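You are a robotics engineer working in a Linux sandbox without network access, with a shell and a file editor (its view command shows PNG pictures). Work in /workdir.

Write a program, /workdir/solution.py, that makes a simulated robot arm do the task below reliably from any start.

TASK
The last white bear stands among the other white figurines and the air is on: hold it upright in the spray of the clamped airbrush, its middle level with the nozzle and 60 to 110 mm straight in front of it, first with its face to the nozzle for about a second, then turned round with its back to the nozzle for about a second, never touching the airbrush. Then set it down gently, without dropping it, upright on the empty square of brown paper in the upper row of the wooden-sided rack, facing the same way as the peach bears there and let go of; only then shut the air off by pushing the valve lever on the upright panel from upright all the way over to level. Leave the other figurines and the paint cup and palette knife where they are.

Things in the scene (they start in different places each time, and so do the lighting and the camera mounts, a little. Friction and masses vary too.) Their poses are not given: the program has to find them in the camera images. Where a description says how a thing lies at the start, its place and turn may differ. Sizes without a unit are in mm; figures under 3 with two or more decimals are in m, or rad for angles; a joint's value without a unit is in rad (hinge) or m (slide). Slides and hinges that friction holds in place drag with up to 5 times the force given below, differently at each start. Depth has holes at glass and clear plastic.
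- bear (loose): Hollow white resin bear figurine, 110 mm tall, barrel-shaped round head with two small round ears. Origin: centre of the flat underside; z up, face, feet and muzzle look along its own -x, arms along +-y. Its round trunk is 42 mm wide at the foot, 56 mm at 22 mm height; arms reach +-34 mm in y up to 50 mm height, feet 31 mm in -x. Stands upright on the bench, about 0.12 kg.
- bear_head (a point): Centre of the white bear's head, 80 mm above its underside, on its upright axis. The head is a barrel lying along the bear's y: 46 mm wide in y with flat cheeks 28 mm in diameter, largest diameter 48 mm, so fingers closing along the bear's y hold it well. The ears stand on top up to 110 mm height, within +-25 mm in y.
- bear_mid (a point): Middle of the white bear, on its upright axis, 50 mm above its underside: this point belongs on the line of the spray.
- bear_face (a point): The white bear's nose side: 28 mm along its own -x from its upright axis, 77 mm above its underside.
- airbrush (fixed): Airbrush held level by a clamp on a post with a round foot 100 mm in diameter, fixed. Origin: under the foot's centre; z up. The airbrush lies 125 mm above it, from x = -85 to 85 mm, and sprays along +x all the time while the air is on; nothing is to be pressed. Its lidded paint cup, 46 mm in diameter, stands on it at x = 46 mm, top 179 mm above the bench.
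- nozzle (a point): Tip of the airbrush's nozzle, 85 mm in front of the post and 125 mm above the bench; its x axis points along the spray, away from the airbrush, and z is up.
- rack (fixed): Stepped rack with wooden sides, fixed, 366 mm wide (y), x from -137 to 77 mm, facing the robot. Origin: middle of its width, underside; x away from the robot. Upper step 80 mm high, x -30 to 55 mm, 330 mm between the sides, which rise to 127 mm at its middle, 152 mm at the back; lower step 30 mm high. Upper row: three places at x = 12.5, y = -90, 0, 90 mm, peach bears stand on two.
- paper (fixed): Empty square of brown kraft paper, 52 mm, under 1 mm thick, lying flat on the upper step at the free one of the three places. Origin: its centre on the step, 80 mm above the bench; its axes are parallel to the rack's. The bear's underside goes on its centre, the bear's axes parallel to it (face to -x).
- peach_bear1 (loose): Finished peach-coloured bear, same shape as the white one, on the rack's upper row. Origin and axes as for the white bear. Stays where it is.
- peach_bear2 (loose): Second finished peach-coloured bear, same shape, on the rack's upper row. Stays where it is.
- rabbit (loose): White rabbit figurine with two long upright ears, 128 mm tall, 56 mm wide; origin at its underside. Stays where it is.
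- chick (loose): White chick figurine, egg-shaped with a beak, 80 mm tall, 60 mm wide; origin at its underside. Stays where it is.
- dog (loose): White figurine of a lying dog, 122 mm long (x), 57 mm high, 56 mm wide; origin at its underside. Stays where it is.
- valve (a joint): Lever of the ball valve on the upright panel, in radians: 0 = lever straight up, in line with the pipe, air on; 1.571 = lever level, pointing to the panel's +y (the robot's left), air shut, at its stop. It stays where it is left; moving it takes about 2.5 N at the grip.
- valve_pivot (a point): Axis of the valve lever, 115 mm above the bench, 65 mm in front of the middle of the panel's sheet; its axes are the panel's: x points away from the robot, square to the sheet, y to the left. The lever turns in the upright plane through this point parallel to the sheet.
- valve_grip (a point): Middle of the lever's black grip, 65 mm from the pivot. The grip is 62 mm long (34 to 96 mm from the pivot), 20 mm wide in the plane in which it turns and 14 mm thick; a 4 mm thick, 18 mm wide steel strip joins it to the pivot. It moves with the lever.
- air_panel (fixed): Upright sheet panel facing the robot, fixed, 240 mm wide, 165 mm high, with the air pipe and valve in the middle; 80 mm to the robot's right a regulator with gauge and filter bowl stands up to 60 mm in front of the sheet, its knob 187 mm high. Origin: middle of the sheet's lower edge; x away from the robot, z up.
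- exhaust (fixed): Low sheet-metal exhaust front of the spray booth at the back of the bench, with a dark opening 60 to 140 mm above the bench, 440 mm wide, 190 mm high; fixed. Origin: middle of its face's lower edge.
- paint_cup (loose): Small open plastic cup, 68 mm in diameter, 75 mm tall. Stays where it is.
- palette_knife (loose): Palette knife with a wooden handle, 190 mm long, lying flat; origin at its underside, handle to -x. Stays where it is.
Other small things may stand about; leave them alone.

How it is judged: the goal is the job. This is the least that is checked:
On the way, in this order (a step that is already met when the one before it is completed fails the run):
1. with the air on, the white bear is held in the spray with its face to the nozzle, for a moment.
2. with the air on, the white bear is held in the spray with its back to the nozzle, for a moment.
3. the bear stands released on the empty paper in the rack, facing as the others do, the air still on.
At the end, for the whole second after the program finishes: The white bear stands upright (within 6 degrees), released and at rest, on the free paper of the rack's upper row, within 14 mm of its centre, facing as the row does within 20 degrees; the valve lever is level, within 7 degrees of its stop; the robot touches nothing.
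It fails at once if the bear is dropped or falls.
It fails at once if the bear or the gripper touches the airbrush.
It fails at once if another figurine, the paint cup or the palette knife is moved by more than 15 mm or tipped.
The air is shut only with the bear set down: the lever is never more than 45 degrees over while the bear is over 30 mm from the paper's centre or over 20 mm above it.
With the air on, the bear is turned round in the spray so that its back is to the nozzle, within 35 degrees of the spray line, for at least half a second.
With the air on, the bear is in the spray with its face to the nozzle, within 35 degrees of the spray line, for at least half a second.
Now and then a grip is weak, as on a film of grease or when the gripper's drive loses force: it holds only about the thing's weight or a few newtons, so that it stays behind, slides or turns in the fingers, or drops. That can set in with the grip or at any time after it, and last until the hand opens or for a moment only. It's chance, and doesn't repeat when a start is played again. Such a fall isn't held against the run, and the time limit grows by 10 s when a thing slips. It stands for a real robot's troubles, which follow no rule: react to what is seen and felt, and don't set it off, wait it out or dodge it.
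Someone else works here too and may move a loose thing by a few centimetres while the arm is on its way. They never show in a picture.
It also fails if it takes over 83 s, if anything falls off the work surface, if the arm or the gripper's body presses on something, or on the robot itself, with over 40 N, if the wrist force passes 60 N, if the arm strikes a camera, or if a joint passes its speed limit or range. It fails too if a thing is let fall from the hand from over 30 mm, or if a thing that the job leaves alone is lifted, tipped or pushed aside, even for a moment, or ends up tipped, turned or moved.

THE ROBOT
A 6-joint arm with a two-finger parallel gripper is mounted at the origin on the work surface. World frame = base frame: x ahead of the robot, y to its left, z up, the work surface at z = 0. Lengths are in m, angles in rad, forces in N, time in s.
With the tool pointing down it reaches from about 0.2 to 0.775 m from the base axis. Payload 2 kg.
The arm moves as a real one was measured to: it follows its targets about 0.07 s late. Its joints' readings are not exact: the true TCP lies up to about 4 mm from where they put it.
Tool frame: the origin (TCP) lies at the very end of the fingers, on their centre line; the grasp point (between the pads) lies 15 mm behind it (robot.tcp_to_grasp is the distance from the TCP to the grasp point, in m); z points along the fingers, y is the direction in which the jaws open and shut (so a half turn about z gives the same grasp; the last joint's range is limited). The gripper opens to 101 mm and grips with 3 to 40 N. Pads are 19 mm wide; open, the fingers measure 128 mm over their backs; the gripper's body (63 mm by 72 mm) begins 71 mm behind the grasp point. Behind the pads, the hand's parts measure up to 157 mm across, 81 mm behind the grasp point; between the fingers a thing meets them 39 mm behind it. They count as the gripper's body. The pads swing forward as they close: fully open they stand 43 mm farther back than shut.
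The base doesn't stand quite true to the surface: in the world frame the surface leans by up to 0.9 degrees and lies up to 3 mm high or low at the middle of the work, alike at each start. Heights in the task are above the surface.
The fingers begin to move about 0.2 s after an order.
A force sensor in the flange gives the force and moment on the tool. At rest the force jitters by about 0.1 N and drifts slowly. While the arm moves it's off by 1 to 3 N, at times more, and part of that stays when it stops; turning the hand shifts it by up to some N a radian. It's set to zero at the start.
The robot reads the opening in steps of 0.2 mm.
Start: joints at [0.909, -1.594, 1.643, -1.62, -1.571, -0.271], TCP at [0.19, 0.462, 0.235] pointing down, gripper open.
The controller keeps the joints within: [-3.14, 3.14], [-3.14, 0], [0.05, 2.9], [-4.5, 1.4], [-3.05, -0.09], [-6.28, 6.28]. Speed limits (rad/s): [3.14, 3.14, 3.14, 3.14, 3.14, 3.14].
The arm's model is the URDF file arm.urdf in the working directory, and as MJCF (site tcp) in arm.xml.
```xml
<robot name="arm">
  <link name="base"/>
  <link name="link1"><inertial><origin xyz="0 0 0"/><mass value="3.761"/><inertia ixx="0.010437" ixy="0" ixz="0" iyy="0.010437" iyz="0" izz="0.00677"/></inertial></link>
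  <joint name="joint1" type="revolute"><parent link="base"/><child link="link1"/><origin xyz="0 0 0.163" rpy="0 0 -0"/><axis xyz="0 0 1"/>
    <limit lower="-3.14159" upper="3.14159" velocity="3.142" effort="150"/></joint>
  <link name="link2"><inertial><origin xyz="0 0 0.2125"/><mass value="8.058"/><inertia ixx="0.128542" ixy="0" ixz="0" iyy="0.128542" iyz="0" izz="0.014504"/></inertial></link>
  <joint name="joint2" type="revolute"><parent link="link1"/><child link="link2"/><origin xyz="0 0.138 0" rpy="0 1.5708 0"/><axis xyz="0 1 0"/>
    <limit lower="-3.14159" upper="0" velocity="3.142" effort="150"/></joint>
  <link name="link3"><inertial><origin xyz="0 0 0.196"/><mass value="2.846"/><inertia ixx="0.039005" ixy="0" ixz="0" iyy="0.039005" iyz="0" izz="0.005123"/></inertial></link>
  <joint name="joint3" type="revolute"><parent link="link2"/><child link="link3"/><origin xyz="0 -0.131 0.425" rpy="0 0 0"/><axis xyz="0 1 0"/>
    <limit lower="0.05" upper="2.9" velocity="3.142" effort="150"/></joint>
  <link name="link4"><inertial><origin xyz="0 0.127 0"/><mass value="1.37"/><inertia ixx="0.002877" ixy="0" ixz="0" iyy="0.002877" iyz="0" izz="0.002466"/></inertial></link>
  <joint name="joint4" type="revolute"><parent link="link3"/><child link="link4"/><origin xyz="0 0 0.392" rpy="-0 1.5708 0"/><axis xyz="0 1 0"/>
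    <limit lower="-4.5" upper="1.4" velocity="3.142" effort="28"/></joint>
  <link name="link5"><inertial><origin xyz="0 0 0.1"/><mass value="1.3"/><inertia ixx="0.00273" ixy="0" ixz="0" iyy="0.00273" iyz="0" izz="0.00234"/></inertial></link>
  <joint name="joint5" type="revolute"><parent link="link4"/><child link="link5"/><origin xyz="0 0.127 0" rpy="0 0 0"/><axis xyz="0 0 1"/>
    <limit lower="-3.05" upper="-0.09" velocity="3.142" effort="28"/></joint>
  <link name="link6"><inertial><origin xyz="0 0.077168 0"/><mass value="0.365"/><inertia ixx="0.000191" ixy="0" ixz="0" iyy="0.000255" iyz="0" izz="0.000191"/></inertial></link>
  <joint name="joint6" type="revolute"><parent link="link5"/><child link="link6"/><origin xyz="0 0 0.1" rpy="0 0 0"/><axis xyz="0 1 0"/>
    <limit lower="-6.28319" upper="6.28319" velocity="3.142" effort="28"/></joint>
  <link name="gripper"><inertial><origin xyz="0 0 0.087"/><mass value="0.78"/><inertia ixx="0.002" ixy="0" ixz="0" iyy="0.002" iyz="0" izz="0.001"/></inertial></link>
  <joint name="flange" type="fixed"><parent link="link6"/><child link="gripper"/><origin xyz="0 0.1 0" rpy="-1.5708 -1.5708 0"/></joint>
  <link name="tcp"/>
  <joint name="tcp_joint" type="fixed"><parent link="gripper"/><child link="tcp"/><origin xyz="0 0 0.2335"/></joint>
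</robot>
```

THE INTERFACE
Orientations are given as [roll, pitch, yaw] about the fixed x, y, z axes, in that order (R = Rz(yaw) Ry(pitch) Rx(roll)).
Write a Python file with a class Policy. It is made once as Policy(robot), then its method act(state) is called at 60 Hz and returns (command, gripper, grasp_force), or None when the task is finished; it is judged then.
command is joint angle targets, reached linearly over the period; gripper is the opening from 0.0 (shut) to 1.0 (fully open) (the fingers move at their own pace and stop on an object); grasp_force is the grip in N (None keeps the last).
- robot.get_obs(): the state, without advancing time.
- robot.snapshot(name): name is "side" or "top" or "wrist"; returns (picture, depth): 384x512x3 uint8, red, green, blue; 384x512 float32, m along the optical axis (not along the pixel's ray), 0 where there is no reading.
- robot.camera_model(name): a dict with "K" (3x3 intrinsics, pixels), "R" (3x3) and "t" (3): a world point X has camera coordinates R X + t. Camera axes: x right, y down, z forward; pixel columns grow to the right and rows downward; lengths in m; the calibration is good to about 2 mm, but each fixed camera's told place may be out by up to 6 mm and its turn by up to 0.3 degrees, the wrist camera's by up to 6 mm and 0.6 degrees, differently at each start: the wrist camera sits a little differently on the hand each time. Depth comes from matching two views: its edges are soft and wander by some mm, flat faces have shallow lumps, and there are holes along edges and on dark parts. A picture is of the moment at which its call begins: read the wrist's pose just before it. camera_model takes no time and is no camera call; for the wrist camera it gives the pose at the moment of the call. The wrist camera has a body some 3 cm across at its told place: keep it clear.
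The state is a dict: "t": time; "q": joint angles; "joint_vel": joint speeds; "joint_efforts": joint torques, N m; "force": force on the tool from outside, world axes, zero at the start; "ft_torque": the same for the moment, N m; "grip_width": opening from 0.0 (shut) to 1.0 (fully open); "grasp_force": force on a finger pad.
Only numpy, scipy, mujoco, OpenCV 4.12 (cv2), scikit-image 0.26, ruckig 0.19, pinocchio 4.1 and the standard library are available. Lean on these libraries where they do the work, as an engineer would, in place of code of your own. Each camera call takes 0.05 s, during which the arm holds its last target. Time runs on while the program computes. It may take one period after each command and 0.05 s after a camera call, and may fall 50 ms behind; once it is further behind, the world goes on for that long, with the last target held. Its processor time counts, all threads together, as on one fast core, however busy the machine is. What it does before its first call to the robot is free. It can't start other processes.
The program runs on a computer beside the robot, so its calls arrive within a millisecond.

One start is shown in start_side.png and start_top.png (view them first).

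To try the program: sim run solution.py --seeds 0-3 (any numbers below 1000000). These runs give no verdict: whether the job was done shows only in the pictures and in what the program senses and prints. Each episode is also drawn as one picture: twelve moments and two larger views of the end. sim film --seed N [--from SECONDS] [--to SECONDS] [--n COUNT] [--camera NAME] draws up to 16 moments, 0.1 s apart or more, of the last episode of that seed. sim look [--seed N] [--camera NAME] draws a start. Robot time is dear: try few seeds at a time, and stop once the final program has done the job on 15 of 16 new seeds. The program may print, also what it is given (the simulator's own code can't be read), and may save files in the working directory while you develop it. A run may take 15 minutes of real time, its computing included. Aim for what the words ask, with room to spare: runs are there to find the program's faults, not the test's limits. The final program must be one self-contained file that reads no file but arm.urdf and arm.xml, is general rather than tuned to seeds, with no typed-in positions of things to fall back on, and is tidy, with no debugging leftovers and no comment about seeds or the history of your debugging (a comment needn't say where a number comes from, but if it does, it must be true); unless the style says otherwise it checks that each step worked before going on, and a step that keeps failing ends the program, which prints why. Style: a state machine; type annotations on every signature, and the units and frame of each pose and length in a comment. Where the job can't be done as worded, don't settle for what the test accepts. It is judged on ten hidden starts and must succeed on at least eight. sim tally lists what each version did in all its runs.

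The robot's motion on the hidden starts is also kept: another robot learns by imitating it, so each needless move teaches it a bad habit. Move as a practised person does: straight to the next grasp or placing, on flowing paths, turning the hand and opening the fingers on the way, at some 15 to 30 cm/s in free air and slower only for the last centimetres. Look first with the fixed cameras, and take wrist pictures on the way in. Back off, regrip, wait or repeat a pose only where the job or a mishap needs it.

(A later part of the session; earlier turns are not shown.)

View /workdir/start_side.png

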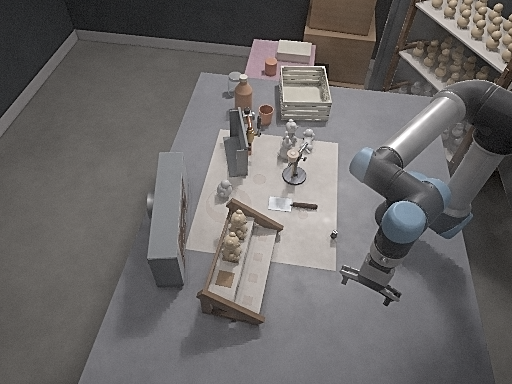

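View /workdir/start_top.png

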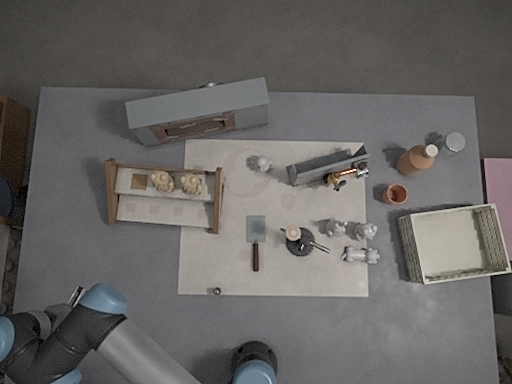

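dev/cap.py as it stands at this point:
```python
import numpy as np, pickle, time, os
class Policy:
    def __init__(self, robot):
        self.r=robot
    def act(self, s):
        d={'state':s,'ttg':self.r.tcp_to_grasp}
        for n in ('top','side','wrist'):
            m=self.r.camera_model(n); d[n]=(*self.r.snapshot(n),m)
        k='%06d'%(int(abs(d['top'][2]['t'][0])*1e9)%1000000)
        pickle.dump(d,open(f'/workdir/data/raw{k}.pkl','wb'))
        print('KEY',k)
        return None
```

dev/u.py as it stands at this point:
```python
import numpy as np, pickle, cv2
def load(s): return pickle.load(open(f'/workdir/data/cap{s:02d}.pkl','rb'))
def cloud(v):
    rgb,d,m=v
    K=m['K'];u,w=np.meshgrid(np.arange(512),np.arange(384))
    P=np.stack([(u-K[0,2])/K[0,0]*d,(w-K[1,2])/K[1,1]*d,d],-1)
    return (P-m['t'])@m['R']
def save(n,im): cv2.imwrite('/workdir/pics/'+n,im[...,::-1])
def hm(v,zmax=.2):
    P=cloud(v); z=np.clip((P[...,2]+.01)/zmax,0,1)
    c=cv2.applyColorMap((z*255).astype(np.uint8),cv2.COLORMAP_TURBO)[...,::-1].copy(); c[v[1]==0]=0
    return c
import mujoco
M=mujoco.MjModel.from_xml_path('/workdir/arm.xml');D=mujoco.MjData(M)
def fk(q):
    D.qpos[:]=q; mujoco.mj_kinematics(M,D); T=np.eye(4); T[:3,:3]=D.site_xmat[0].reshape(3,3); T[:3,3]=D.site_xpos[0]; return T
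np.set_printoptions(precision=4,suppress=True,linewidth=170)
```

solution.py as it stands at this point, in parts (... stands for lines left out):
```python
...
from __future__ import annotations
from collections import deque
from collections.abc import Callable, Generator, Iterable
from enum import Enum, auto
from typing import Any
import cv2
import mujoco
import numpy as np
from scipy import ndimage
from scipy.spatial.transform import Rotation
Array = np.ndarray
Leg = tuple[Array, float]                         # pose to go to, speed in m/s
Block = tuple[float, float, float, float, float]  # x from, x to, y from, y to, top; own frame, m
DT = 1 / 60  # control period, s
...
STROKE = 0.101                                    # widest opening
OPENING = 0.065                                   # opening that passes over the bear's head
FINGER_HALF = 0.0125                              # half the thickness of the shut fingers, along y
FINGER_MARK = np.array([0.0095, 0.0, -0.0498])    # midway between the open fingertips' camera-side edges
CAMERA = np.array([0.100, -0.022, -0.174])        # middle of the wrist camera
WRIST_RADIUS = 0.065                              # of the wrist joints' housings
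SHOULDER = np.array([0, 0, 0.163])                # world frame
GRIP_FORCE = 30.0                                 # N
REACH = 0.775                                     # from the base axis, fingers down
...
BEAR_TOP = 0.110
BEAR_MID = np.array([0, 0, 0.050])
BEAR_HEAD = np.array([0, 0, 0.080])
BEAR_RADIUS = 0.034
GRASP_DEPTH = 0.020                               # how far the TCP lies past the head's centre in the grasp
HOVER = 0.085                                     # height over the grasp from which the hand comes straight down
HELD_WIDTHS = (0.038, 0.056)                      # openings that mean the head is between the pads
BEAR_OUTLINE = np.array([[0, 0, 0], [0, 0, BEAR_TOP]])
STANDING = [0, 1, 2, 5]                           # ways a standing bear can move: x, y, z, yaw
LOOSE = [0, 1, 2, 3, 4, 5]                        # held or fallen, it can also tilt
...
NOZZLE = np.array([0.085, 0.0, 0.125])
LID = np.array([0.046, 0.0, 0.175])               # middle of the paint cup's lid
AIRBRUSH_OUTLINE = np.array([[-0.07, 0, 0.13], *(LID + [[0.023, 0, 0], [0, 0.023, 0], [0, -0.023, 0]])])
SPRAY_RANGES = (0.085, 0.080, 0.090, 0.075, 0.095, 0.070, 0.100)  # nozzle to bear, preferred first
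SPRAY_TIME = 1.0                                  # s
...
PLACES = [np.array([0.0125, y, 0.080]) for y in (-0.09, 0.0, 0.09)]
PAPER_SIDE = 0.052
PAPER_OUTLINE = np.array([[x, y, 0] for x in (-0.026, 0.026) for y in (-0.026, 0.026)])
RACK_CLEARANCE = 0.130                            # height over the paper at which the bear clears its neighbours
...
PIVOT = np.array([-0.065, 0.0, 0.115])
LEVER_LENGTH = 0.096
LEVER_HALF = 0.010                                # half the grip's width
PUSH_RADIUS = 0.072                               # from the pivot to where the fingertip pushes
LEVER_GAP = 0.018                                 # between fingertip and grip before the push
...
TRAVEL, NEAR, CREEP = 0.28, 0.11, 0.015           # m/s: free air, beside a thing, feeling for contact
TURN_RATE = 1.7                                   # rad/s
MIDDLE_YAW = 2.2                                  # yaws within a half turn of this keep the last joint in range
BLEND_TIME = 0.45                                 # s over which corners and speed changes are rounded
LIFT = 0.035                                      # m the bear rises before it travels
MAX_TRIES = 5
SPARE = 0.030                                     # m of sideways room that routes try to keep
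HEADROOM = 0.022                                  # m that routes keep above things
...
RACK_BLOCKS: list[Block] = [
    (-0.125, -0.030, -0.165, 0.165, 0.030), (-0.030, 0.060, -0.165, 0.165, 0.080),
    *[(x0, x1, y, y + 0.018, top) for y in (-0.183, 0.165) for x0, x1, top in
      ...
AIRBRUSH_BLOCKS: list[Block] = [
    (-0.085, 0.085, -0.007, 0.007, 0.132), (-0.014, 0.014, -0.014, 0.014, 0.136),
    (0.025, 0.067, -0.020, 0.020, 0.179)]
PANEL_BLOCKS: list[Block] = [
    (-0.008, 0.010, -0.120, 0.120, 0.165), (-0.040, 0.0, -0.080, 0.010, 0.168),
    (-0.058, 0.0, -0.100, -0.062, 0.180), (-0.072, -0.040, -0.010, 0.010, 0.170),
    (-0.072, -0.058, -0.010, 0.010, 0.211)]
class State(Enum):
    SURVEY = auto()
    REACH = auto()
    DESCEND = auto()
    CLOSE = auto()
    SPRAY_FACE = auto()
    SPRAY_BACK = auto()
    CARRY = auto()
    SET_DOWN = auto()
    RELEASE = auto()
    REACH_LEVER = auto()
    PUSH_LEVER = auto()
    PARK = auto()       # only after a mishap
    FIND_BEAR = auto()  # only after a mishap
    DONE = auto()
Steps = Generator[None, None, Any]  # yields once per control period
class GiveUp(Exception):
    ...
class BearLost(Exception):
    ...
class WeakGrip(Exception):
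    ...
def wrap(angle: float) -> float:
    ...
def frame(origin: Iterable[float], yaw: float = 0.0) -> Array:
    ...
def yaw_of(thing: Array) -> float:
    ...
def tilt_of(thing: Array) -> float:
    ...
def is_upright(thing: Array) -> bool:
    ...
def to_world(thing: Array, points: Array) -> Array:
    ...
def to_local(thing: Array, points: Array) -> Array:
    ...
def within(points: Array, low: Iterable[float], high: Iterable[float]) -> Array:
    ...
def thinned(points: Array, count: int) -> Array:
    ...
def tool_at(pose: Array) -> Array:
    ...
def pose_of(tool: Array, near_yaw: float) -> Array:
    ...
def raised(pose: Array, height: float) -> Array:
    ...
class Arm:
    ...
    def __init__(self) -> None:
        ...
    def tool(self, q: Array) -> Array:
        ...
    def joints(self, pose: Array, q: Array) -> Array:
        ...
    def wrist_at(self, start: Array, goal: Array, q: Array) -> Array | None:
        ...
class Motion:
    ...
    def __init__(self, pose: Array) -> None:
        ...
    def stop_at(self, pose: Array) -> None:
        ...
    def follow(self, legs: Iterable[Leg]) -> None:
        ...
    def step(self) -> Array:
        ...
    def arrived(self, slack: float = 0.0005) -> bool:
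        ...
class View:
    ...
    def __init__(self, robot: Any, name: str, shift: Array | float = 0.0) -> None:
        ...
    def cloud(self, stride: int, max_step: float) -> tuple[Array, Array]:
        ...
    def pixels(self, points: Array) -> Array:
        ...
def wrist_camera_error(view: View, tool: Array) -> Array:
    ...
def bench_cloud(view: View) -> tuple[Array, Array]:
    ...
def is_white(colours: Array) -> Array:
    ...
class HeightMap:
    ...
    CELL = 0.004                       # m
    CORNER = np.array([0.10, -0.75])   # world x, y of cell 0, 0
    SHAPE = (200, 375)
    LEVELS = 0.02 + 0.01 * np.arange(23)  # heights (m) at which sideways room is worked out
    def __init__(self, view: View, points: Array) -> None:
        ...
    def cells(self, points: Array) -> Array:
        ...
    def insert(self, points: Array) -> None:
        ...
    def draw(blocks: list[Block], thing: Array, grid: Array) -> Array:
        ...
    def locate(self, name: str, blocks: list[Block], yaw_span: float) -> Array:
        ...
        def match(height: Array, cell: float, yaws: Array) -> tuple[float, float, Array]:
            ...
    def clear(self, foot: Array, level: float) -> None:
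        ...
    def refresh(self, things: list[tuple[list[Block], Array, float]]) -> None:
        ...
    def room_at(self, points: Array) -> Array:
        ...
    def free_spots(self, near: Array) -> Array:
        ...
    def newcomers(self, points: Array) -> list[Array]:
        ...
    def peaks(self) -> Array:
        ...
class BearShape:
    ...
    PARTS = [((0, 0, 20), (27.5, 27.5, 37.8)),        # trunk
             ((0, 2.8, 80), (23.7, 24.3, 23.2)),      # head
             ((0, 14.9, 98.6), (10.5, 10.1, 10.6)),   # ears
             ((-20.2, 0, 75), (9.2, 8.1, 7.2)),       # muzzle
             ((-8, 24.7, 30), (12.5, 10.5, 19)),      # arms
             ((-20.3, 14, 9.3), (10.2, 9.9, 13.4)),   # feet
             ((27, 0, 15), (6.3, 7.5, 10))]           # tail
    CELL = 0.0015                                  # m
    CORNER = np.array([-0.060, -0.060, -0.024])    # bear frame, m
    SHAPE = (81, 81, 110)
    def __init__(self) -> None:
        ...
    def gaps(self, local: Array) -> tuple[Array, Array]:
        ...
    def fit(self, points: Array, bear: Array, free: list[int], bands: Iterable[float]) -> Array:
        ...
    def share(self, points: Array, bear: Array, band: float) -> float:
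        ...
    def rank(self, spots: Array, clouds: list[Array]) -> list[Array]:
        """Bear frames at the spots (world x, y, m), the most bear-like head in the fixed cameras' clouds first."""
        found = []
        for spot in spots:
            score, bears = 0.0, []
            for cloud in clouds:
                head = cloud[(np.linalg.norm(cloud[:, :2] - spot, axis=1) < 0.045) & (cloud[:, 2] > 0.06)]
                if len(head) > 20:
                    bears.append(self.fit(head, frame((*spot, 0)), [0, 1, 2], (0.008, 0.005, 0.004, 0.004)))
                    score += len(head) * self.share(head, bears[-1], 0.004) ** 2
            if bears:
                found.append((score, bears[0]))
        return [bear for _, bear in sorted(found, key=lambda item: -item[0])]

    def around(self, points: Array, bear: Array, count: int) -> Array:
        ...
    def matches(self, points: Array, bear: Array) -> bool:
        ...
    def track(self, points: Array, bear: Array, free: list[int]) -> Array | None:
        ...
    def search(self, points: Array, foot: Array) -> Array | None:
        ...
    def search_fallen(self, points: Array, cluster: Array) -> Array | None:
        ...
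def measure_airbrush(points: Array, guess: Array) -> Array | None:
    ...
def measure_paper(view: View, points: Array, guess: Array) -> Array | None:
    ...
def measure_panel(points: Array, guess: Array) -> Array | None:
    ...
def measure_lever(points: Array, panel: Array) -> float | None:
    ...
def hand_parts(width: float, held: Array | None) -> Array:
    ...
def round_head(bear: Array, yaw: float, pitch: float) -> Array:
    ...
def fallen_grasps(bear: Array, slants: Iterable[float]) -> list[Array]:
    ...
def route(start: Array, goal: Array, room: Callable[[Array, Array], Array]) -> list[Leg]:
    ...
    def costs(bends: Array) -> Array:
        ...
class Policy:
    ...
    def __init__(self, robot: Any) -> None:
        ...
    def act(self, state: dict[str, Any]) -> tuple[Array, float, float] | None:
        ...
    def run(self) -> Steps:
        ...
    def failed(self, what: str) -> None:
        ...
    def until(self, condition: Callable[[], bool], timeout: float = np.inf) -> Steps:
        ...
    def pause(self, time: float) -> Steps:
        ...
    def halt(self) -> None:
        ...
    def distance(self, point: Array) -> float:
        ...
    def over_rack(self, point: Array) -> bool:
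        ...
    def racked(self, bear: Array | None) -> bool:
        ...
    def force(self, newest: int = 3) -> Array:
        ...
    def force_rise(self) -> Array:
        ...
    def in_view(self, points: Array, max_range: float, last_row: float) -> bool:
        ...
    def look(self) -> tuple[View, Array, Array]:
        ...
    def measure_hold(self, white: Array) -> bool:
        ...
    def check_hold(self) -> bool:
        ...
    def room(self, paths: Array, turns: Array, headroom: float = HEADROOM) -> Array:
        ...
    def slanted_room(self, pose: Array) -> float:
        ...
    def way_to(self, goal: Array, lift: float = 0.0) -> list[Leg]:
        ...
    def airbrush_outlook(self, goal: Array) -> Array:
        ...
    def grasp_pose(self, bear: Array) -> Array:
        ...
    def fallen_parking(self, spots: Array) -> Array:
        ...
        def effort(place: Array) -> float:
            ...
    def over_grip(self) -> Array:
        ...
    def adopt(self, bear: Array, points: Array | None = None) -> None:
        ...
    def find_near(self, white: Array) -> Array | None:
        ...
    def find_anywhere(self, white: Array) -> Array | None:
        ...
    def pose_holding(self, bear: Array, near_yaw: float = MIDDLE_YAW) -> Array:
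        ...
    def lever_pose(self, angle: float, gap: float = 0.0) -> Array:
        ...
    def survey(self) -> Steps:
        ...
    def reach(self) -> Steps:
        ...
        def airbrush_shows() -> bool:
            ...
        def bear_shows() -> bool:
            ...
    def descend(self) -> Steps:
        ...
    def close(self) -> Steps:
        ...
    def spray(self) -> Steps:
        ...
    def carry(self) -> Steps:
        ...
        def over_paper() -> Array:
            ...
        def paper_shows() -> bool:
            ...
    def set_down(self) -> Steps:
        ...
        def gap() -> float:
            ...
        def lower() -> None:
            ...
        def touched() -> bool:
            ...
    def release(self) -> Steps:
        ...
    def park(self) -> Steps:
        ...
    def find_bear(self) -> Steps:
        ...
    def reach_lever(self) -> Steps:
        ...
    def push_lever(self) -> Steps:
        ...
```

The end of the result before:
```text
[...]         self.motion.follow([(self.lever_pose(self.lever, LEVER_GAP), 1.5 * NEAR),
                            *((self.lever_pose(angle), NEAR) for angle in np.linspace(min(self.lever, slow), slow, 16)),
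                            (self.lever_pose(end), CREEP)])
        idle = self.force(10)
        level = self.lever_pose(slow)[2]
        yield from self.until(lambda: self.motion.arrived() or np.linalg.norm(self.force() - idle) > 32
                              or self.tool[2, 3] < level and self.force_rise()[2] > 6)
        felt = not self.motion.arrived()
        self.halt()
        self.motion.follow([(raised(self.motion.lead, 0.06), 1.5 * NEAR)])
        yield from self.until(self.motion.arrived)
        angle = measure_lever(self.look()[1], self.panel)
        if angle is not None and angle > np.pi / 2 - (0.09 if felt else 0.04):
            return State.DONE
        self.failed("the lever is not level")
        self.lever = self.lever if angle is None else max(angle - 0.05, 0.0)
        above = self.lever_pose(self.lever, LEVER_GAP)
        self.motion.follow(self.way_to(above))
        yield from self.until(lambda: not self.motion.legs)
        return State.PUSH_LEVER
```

```bash
cd /workdir; (sim run dev/cap.py --seeds 102; sim run dev/cap.py --seeds 16-31) > dev/cap2.log
python - <<'P'
import re,os
t=open('/workdir/dev/cap2.log').read()
for b in re.split(r'\n(?=seed \d+:)',t):
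    s=re.match(r'seed (\d+):',b);k=re.search(r'KEY (\d+)',b)
    if s and k: os.rename(f'/workdir/data/raw{k[1]}.pkl',f'/workdir/data/cap{int(s[1]):02d}.pkl')
P
cat > dev/t8.py <<'P'
import sys,os,time;sys.path.insert(0,'/workdir');os.chdir('/workdir')
from u import *
import solution as S
class R:
    def __init__(s,d): s.d=d
    def camera_model(s,n): return s.d[n][2]
    def snapshot(s,n): return s.d[n][:2]
sh=S.BearShape();rows=[];out={}
for s in [*range(32),102]:
    d=load(s);r=R(d);top=S.View(r,'top');side=S.View(r,'side');pts,w=S.bench_cloud(top);sw=S.bench_cloud(side)[1];m=S.HeightMap(top,pts)
    res=[]
    for spot in m.peaks():
        sc=0;det=[]
        for c in (w,sw):
            head=c[(np.linalg.norm(c[:,:2]-spot,axis=1)<.045)&(c[:,2]>.06)]
            if len(head)>20:
                b=sh.fit(head,S.frame((*spot,0)),[0,1,2],(.008,.005,.004,.004));a=sh.share(head,b,.004);sc+=len(head)*a*a;det.append((len(head),round(a,2),round(b[2,3]*1e3),round(np.percentile(head[:,2],98)*1e3)))
            else: det.append(None)
        if sc: res.append((round(sc),spot.round(2),det))
    res.sort(key=lambda x:-x[0]);print(s,*res[:3],sep='\n    ')
    out[s]=(w,sw,m.peaks(),res)
    t=[]
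    for x in res[:2]:
        for v in (top,side):
            u=v.pixels(np.r_[x[1],.06]).astype(int);im=np.pad(v.rgb,((40,40),(40,40),(0,0)))[u[1]+16:u[1]+64,u[0]+16:u[0]+64];t.append(cv2.resize(im,(96,96),interpolation=cv2.INTER_CUBIC))
    while len(t)<4:t.append(np.zeros((96,96,3),np.uint8))
    im=np.hstack(t+[np.zeros((96,8,3),np.uint8)]);cv2.putText(im,str(s),(2,12),0,.45,(255,255,0));rows.append(im)
save('a.png',np.vstack([np.hstack(rows[i:i+3]) for i in range(0,33,3)]))
pickle.dump(out,open('data/rank.pkl','wb'))
P
cd dev; python t8.py | sed 's/np.float64//g;s/array//'
```

View /workdir/pics/a.png

```text
0
    (144, ([ 0.54, -0.15]), [(199, 0.71, 0, 111), (105, 0.65, -4, 100)])
    (50, ([ 0.31, -0.52]), [(232, 0.4, -1, 103), (140, 0.31, -1, 102)])
    (46, ([ 0.49, -0.35]), [(120, 0.58, -1, 112), (52, 0.35, 2, 105)])
1
    (121, ([ 0.53, -0.27]), [(172, 0.68, -1, 109), (87, 0.7, -3, 104)])
    (59, ([ 0.48, -0.41]), [(104, 0.7, -6, 104), (54, 0.39, 9, 97)])
    (40, ([ 0.29, -0.52]), [(177, 0.44, -1, 102), (105, 0.22, -3, 98)])
2
    (106, ([ 0.55, -0.23]), [(179, 0.66, -2, 106), (90, 0.55, -7, 98)])
    (54, ([ 0.5 , -0.42]), [(146, 0.56, -5, 106), (65, 0.35, 3, 90)])
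    (34, ([ 0.46, -0.49]), [(232, 0.33, -1, 100), (141, 0.25, 0, 90)])
3
    (137, ([ 0.46, -0.34]), [(188, 0.76, -1, 110), (76, 0.6, -4, 99)])
    (46, ([ 0.49, -0.44]), [(113, 0.57, -6, 102), (81, 0.34, -3, 92)])
    (32, ([0.6 , 0.43]), [(211, 0.33, -16, 91), (183, 0.23, -9, 90)])
4
    (119, ([ 0.58, -0.21]), [(157, 0.67, -2, 106), (91, 0.73, -7, 99)])
    (58, ([ 0.51, -0.35]), [(111, 0.61, -4, 108), (65, 0.5, -3, 94)])
    (29, ([ 0.41, -0.5 ]), [(200, 0.26, -2, 99), (138, 0.33, 2, 102)])
5
    (126, ([ 0.49, -0.25]), [(174, 0.7, -3, 108), (114, 0.6, -6, 101)])
    (57, ([ 0.48, -0.4 ]), [(159, 0.56, -4, 105), (48, 0.35, 4, 83)])
    (33, ([ 0.48, -0.5 ]), [(164, 0.36, -5, 101), (106, 0.33, 4, 91)])
6
    (123, ([ 0.52, -0.31]), [(179, 0.75, 0, 108), (75, 0.54, -1, 103)])
    (58, ([ 0.5 , -0.39]), [(140, 0.59, -5, 104), (66, 0.37, 5, 88)])
    (54, ([0.53, 0.24]), [(276, 0.35, -12, 111), (239, 0.29, 10, 88)])
7
    (112, ([ 0.54, -0.25]), [(185, 0.69, -3, 106), (82, 0.55, -4, 98)])
    (45, ([0.62, 0.35]), [(326, 0.25, 0, 122), (177, 0.37, -15, 158)])
    (31, ([ 0.28, -0.53]), [(160, 0.31, -4, 101), (94, 0.41, -6, 98)])
8
    (101, ([ 0.54, -0.14]), [(169, 0.65, 0, 109), (102, 0.53, 0, 105)])
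    (45, ([0.55, 0.33]), [(286, 0.25, 3, 87), (155, 0.42, -10, 155)])
    (36, ([ 0.47, -0.38]), [(112, 0.54, -4, 107), (64, 0.23, 4, 92)])
9
    (96, ([ 0.56, -0.18]), [(166, 0.65, -4, 105), (79, 0.57, -4, 102)])
    (48, ([ 0.45, -0.49]), [(224, 0.43, -4, 99), (132, 0.24, 1, 94)])
    (38, ([0.55, 0.52]), [(326, 0.27, -9, 88), (209, 0.25, 4, 115)])
10
    (114, ([ 0.52, -0.24]), [(159, 0.7, -3, 106), (94, 0.62, -1, 108)])
    (42, ([0.57, 0.29]), [(247, 0.31, -15, 86), (190, 0.32, 12, 94)])
    (38, ([ 0.47, -0.49]), [(150, 0.4, -5, 103), (117, 0.34, -3, 95)])
11
    (134, ([ 0.46, -0.25]), [(201, 0.72, -2, 106), (95, 0.57, -1, 102)])
    (63, ([ 0.48, -0.38]), [(135, 0.6, -4, 104), (66, 0.47, -4, 95)])
    (41, ([ 0.28, -0.52]), [(169, 0.46, -3, 100), (57, 0.3, 1, 93)])
12
    (111, ([ 0.54, -0.28]), [(182, 0.75, 0, 109), (77, 0.36, -2, 101)])
    (68, ([ 0.48, -0.35]), [(143, 0.66, -3, 108), (62, 0.29, 3, 92)])
    (42, ([0.56, 0.36]), [(253, 0.29, -18, 85), (172, 0.35, -13, 105)])
13
    (146, ([ 0.51, -0.16]), [(170, 0.72, -2, 108), (117, 0.71, -1, 107)])
    (54, ([ 0.46, -0.37]), [(101, 0.59, -5, 105), (58, 0.57, -13, 87)])
    (39, ([0.55, 0.36]), [(267, 0.31, -13, 99), (132, 0.32, -8, 90)])
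14
    (94, ([ 0.56, -0.25]), [(259, 0.59, -2, 196), (68, 0.26, -6, 96)])
    (48, ([ 0.49, -0.41]), [(127, 0.57, -2, 111), (64, 0.34, 7, 105)])
    (34, ([0.54, 0.41]), [(267, 0.29, -13, 86), (264, 0.21, 2, 87)])
15
    (111, ([ 0.44, -0.29]), [(154, 0.7, 0, 110), (93, 0.62, -6, 103)])
    (81, ([ 0.51, -0.39]), [(136, 0.66, -6, 103), (79, 0.53, -4, 97)])
    (38, ([0.61, 0.13]), [(320, 0.31, -14, 87), (185, 0.2, 7, 88)])
16
    (137, ([ 0.56, -0.19]), [(177, 0.75, -1, 108), (89, 0.66, -4, 102)])
    (37, ([ 0.46, -0.37]), [(154, 0.39, -2, 114), (59, 0.48, 0, 97)])
    (36, ([0.56, 0.27]), [(343, 0.23, 3, 98), (355, 0.22, 5, 84)])
17
    (120, ([ 0.48, -0.29]), [(186, 0.68, -2, 105), (107, 0.57, 0, 108)])
    (36, ([ 0.46, -0.5 ]), [(137, 0.44, -2, 98), (140, 0.26, 3, 99)])
    (31, ([ 0.43, -0.5 ]), [(205, 0.22, -3, 99), (169, 0.35, -6, 98)])
18
    (198, ([ 0.54, -0.14]), [(198, 0.79, -3, 105), (120, 0.79, -4, 104)])
    (59, ([ 0.5 , -0.37]), [(126, 0.56, -4, 106), (61, 0.57, 0, 107)])
    (58, ([0.56, 0.41]), [(316, 0.33, -13, 87), (312, 0.27, -9, 93)])
19
    (128, ([ 0.45, -0.25]), [(181, 0.72, -3, 107), (102, 0.58, 2, 109)])
    (69, ([ 0.3 , -0.52]), [(169, 0.54, -1, 100), (97, 0.44, 7, 94)])
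    (44, ([ 0.51, -0.36]), [(128, 0.56, -4, 105), (70, 0.23, 2, 99)])
20
    (124, ([ 0.42, -0.35]), [(172, 0.64, -2, 105), (115, 0.69, -3, 106)])
    (49, ([ 0.29, -0.53]), [(188, 0.42, 0, 97), (86, 0.43, 1, 100)])
    (46, ([0.5 , 0.42]), [(320, 0.33, -12, 87), (199, 0.24, -1, 100)])
21
    (137, ([ 0.61, -0.15]), [(204, 0.74, -3, 197), (86, 0.54, -1, 178)])
    (44, ([ 0.47, -0.49]), [(180, 0.46, -1, 101), (108, 0.25, -1, 101)])
    (40, ([ 0.42, -0.5 ]), [(232, 0.33, -2, 100), (153, 0.31, 2, 101)])
22
    (145, ([ 0.45, -0.27]), [(219, 0.77, -2, 105), (83, 0.42, -5, 102)])
    (66, ([ 0.28, -0.53]), [(173, 0.52, -2, 101), (94, 0.46, -1, 107)])
    (42, ([ 0.43, -0.4 ]), [(125, 0.5, -1, 114), (58, 0.42, 1, 97)])
23
    (165, ([ 0.5 , -0.32]), [(204, 0.75, -2, 109), (115, 0.67, -8, 98)])
    (63, ([ 0.48, -0.42]), [(131, 0.6, -6, 104), (103, 0.39, -2, 106)])
    (48, ([ 0.47, -0.5 ]), [(140, 0.46, -2, 100), (120, 0.39, -6, 105)])
24
    (90, ([ 0.47, -0.18]), [(163, 0.7, -7, 102), (111, 0.31, 0, 103)])
    (53, ([ 0.46, -0.49]), [(158, 0.51, -2, 98), (153, 0.27, 4, 98)])
    (47, ([ 0.29, -0.51]), [(175, 0.49, -1, 101), (84, 0.26, 0, 100)])
25
    (112, ([ 0.49, -0.28]), [(161, 0.64, -2, 108), (119, 0.63, -4, 105)])
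    (44, ([ 0.47, -0.5 ]), [(142, 0.36, -2, 100), (116, 0.47, -3, 101)])
    (28, ([ 0.33, -0.52]), [(212, 0.23, -2, 100), (150, 0.34, -7, 97)])
26
    (107, ([ 0.55, -0.36]), [(183, 0.67, -3, 143), (89, 0.54, -2, 104)])
    (58, ([ 0.47, -0.37]), [(119, 0.65, -4, 109), (62, 0.35, -2, 93)])
    (30, ([0.56, 0.47]), [(260, 0.25, -1, 85), (203, 0.26, -1, 122)])
27
    (155, ([ 0.52, -0.22]), [(190, 0.81, -4, 106), (99, 0.55, -4, 100)])
    (67, ([ 0.44, -0.39]), [(147, 0.55, -5, 105), (68, 0.58, -5, 95)])
    (34, ([0.52, 0.35]), [(311, 0.24, 6, 101), (169, 0.3, -12, 140)])
28
    (126, ([ 0.58, -0.17]), [(187, 0.65, -2, 143), (141, 0.58, -3, 175)])
    (47, ([ 0.28, -0.53]), [(169, 0.42, -3, 101), (98, 0.42, -2, 100)])
    (39, ([ 0.52, -0.32]), [(121, 0.36, -1, 109), (79, 0.55, -5, 99)])
29
    (147, ([ 0.44, -0.24]), [(182, 0.77, -5, 104), (108, 0.61, -1, 110)])
    (66, ([ 0.45, -0.44]), [(136, 0.64, -4, 108), (110, 0.3, -6, 96)])
    (38, ([ 0.66, -0.13]), [(209, 0.21, 4, 160), (249, 0.34, 7, 149)])
30
    (174, ([ 0.46, -0.14]), [(209, 0.74, -1, 108), (125, 0.68, -2, 107)])
    (79, ([ 0.51, -0.37]), [(138, 0.64, -6, 105), (83, 0.53, -11, 93)])
    (40, ([ 0.46, -0.5 ]), [(176, 0.34, -2, 100), (116, 0.42, 2, 92)])
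31
    (94, ([ 0.45, -0.22]), [(185, 0.61, -2, 108), (84, 0.55, 0, 108)])
    (81, ([ 0.52, -0.36]), [(154, 0.67, -4, 106), (63, 0.45, -3, 102)])
    (34, ([0.57, 0.32]), [(199, 0.27, 2, 172), (266, 0.27, -11, 88)])
102
    (81, ([ 0.53, -0.19]), [(170, 0.63, 0, 110), (107, 0.34, 2, 106)])
    (78, ([ 0.48, -0.39]), [(138, 0.66, -4, 111), (61, 0.56, -2, 104)])
    (32, ([0.6 , 0.38]), [(378, 0.2, 0, 85), (295, 0.24, 5, 100)])
```

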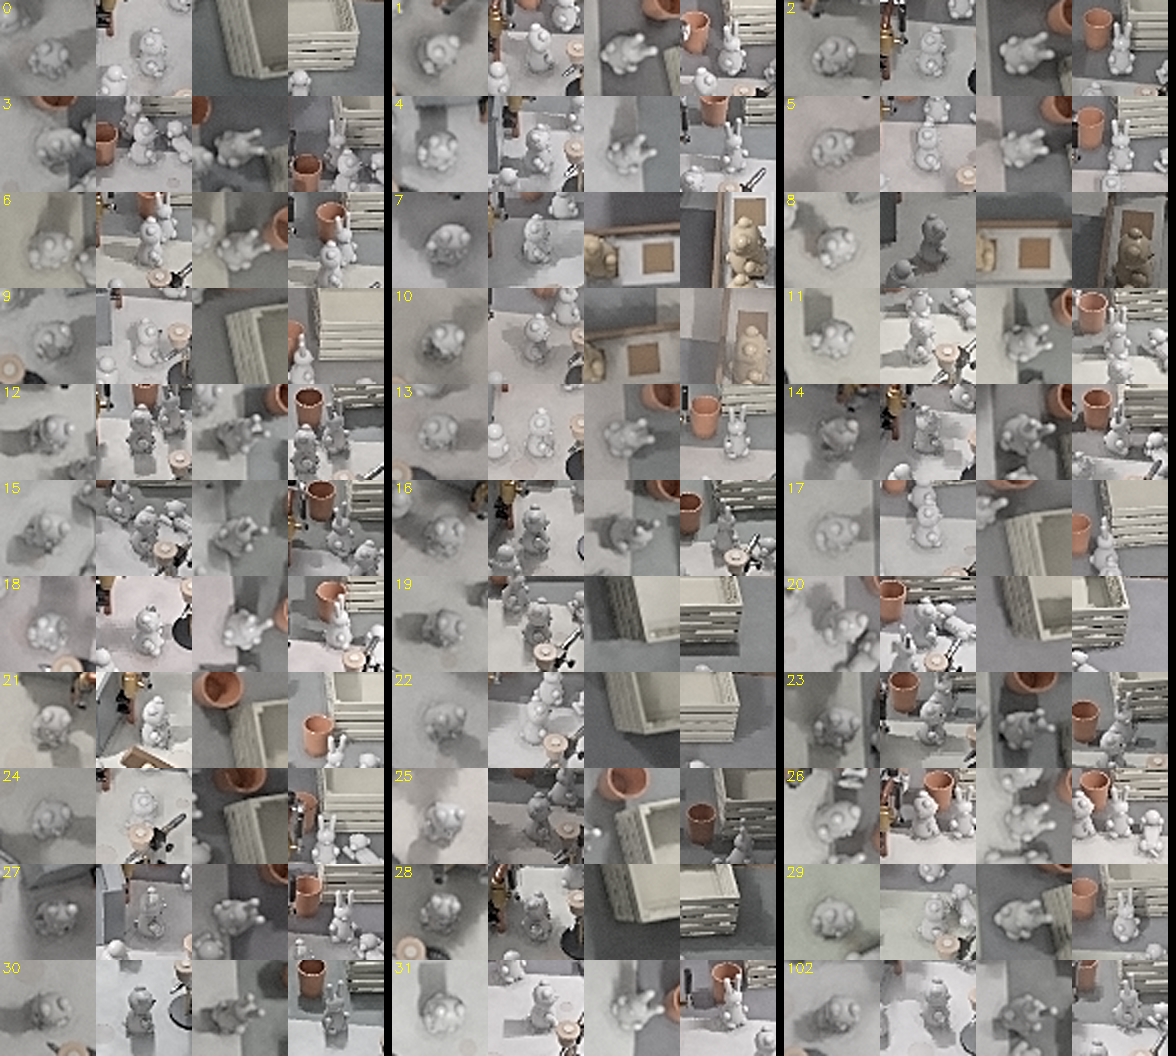

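```bash
cd /workdir/dev; cat > t9.py <<'P'
import sys,os,time;sys.path.insert(0,'/workdir');os.chdir('/workdir')
from u import *
import solution as S,itertools
sh=S.BearShape();out=pickle.load(open('data/rank.pkl','rb'))
def ev(r=.045,z=.06,band=.004,pw=2,npw=1,zc=1,free=[0,1,2],bands=(.008,.005,.004,.004),bias=0):
    rat=[]
    for s,(w,sw,pk,res) in out.items():
        sc=[]
        for x in res[:5]:
            spot=pk[np.argmin(np.linalg.norm(pk-x[1],axis=1))];t=0
            for c in (w,sw):
                head=c[(np.linalg.norm(c[:,:2]-spot,axis=1)<r)&(c[:,2]>z)&(c[:,2]<zc)]
                if len(head)>20:
                    b=sh.fit(head,S.frame((*spot,0)),free,bands);t+=len(head)**npw*sh.share(head,b,band)**pw
            sc.append(t)
        rat.append(sc[0]/max(max(sc[1:]),1e-9))
    return np.log(rat)
def show(**k):
    l=ev(**k);print(k,'min',np.exp(np.sort(l)[:4]).round(2),'med %.2f z %.2f'%(np.exp(np.median(l)),l.mean()/l.std()))
show()
for z in (.04,.05,.07,.08):
  for pw in (1,2): show(z=z,pw=pw)
for b in (.003,.006,.008):
  for pw in (1,2,3):show(band=b,pw=pw)
for r in (.035,.04,.05):show(r=r)
show(free=[0,1]);show(free=[0,1,2,5]);show(zc=.125);show(npw=2,pw=3);show(npw=2,pw=4,band=.006)
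P
python t9.py
```

```text
{} min [1.03 1.15 1.37 1.64] med 2.21 z 2.83
{'z': 0.04, 'pw': 1} min [1.27 1.27 1.27 1.33] med 1.49 z 3.39
{'z': 0.04, 'pw': 2} min [1.23 1.23 1.67 1.73] med 2.37 z 3.20
{'z': 0.05, 'pw': 1} min [1.02 1.04 1.06 1.12] med 1.44 z 2.09
{'z': 0.05, 'pw': 2} min [1.24 1.37 1.46 1.78] med 2.46 z 3.20
{'z': 0.07, 'pw': 1} min [0.85 0.89 0.95 0.97] med 1.33 z 1.16
{'z': 0.07, 'pw': 2} min [1.11 1.13 1.43 1.46] med 2.31 z 2.76
{'z': 0.08, 'pw': 1} min [0.9  1.15 1.27 1.29] med 1.67 z 2.40
{'z': 0.08, 'pw': 2} min [1.29 1.47 1.49 1.63] med 2.71 z 3.45
{'band': 0.003, 'pw': 1} min [0.97 1.06 1.09 1.16] med 1.55 z 2.07
{'band': 0.003, 'pw': 2} min [0.94 1.05 1.36 1.69] med 2.40 z 2.41
{'band': 0.003, 'pw': 3} min [0.85 0.92 1.47 1.75] med 3.05 z 2.15
{'band': 0.006, 'pw': 1} min [0.87 0.87 0.9  0.96] med 1.25 z 1.09
{'band': 0.006, 'pw': 2} min [1.17 1.27 1.31 1.54] med 2.04 z 3.41
{'band': 0.006, 'pw': 3} min [1.14 1.26 1.37 1.71] med 2.54 z 2.96
{'band': 0.008, 'pw': 1} min [0.77 0.77 0.78 0.79] med 1.06 z 0.35
{'band': 0.008, 'pw': 2} min [1.19 1.26 1.27 1.31] med 1.75 z 3.36
{'band': 0.008, 'pw': 3} min [1.24 1.31 1.33 1.56] med 2.24 z 3.23
{'r': 0.035} min [1.03 1.15 1.27 1.36] med 2.04 z 2.70
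{'r': 0.04} min [1.03 1.15 1.35 1.61] med 2.16 z 2.91
{'r': 0.05} min [1.03 1.15 1.37 1.64] med 2.26 z 2.79
{'free': [0, 1]} min [1.01 1.27 1.3  1.36] med 2.58 z 2.47
{'free': [0, 1, 2, 5]} min [1.05 1.2  1.38 1.45] med 2.14 z 2.66
{'zc': 0.125} min [1.03 1.15 1.37 1.64] med 2.23 z 2.83
{'npw': 2, 'pw': 3} min [1.19 1.3  1.64 2.11] med 3.66 z 3.00
{'npw': 2, 'pw': 4, 'band': 0.006} min [1.43 1.5  1.55 2.38] med 4.18 z 3.33
```

```bash
cd /workdir/dev; sed -i '/^show()/,$d' t9.py; cat >> t9.py <<'P'
def ev2(zfit,zs,band,pw,npw,free=[0,1,2]):
    rat=[]
    for s,(w,sw,pk,res) in out.items():
        sc=[]
        for x in res[:6]:
            spot=pk[np.argmin(np.linalg.norm(pk-x[1],axis=1))];t=0
            for c in (w,sw):
                head=c[(np.linalg.norm(c[:,:2]-spot,axis=1)<.045)&(c[:,2]>zfit)]
                if len(head)>20:
                    b=sh.fit(head,S.frame((*spot,0)),free,(.008,.005,.004,.004));h=head[head[:,2]>zs]
                    if len(h):t+=(len(h)*sh.share(h,b,band))**npw*sh.share(head,b,band)**pw
            sc.append(t)
        rat.append(sc[0]/max(max(sc[1:]),1e-9))
    return np.log(rat)/npw
R=[]
for k in itertools.product((.04,.06,.075),(.075,.085,.09),(.004,.006),(1,2),(1,)):
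    l=ev2(*k);R.append((l.mean()/l.std(),k,np.exp(np.sort(l)[:4]).round(2),np.exp(np.median(l))))
for r in sorted(R,key=lambda r:-r[0])[:14]:print(r)
P
python t9.py
```

```text
(np.float64(5.627434873134127), (0.04, 0.085, 0.006, 1, 1), array([1.9 , 2.42, 2.45, 2.51]), np.float64(3.2702744366874463))
(np.float64(5.57182234356374), (0.04, 0.09, 0.006, 1, 1), array([2.14, 2.69, 2.78, 2.8 ]), np.float64(3.5912337660563844))
(np.float64(5.291977659470693), (0.04, 0.09, 0.004, 1, 1), array([2.51, 2.8 , 3.25, 3.51]), np.float64(4.530772295349042))
(np.float64(5.218763834641538), (0.04, 0.085, 0.004, 1, 1), array([2.24, 2.66, 2.8 , 3.12]), np.float64(4.185291040513123))
(np.float64(5.1048919181830295), (0.04, 0.085, 0.006, 2, 1), array([2.18, 3.1 , 3.15, 3.32]), np.float64(4.78869038982275))
(np.float64(5.1038775253992865), (0.04, 0.085, 0.004, 2, 1), array([2.73, 3.6 , 3.69, 4.52]), np.float64(6.839164490626562))
(np.float64(4.946864720711817), (0.04, 0.09, 0.004, 2, 1), array([3.07, 4.1 , 4.28, 4.59]), np.float64(7.047738695593835))
(np.float64(4.909362243054525), (0.04, 0.09, 0.006, 2, 1), array([2.45, 3.24, 3.64, 3.79]), np.float64(5.027466258657347))
(np.float64(4.794491346945318), (0.075, 0.09, 0.006, 1, 1), array([1.71, 1.95, 2.27, 2.3 ]), np.float64(3.2794602601134115))
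(np.float64(4.694996465343092), (0.075, 0.09, 0.004, 1, 1), array([1.78, 2.04, 2.38, 2.45]), np.float64(3.6597923510788726))
(np.float64(4.617993672894834), (0.06, 0.09, 0.006, 1, 1), array([1.75, 2.02, 2.3 , 2.34]), np.float64(3.343994821116869))
(np.float64(4.47207436296152), (0.06, 0.085, 0.006, 1, 1), array([1.45, 1.63, 1.91, 2.14]), np.float64(2.9136565837010955))
(np.float64(4.469315873336933), (0.04, 0.075, 0.004, 2, 1), array([2.45, 2.61, 2.67, 2.7 ]), np.float64(5.689652430835058))
(np.float64(4.389517999795326), (0.06, 0.09, 0.004, 1, 1), array([1.7 , 2.12, 2.32, 2.68]), np.float64(3.9858090737992606))
```

```bash
cd /workdir; cp solution.py dev/v3.py; python - <<'P'
s=open('solution.py').read()
old=s[s.index('        """Bear frames at the spots (world x, y, m), the most bear-like'):s.index('            if bears:\n')]
new='''        """Bear frames at the spots (world x, y, m), the most bear-like in the fixed cameras' clouds first.

        The broad top of the head counts most: there the rabbit has only its thin ears.
        """
        found = []
        for spot in spots:
            score, bears = 0.0, []
            for cloud in clouds:
                body = cloud[(np.linalg.norm(cloud[:, :2] - spot, axis=1) < 0.045) & (cloud[:, 2] > 0.04)]
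                crown = body[body[:, 2] > 0.087]
                if len(crown) > 5:
                    bears.append(self.fit(body, frame((*spot, 0)), [0, 1, 2], (0.008, 0.005, 0.004, 0.004)))
                    score += len(crown) * self.share(crown, bears[-1], 0.004) * self.share(body, bears[-1], 0.004)
'''
open('solution.py','w').write(s.replace(old,new))
P
cd dev; cat > t10.py <<'P'
import sys,os,time;sys.path.insert(0,'/workdir');os.chdir('/workdir')
from u import *
import solution as S, v3
a=S.BearShape();b=v3.BearShape();out=pickle.load(open('data/rank.pkl','rb'))
for s,(w,sw,pk,res) in out.items():
    t=time.process_time();x=a.rank(pk,[w,sw]);t=time.process_time()-t;y=b.rank(pk,[w,sw])
    print(s,((x[0]-y[0])[:3,3]*1e3).round(1),round(t*1e3),end=' | ')
P
python t10.py; cd ..; awk 'length>120' solution.py
```

```text
0 [-0.1  0.4  0.3] 40 | 1 [-1.1  2.1  0.7] 44 | 2 [-0.2  3.1  0.7] 24 | 3 [-0.3  1.9  0.4] 44 | 4 [-1.6 -0.9  1. ] 26 | 5 [-0.1  0.3  0.3] 22 | 6 [0.2 1.5 0.2] 36 | 7 [-0.7  1.   0.2] 32 | 8 [-0.8  0.5  0.3] 48 | 9 [-1.2  2.6  1. ] 39 | 10 [-0.8  3.1  0.7] 28 | 11 [-0.7  1.4  0.5] 22 | 12 [-0.1  0.7  0.4] 31 | 13 [-1.1  1.   0.3] 36 | 14 [-0.4 -0.   0.6] 33 | 15 [-0.8  1.9  0.4] 49 | 16 [-0.4  3.4  0.5] 28 | 17 [-0.4  1.7  0.9] 44 | 18 [-0.5  0.2  0.3] 34 | 19 [-1.   3.1  0.4] 33 | 20 [-0.   2.9  0.8] 35 | 21 [-0.  -0.1  0.6] 30 | 22 [-0.1  1.   0.1] 41 | 23 [-0.5  1.5  0.1] 28 | 24 [-0.5  0.6  1. ] 34 | 25 [-0.5  0.8  0.3] 24 | 26 [-1.6  1.5  0.7] 37 | 27 [-0.4  0.8  0. ] 48 | 28 [-0.5  0.8  0.5] 27 | 29 [0.2 2.2 1. ] 33 | 30 [-0.3  0.   0.4] 35 | 31 [-0.4  2.9  0.9] 39 | 102 [ 0.6 -0.4  0.1] 28 |
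```

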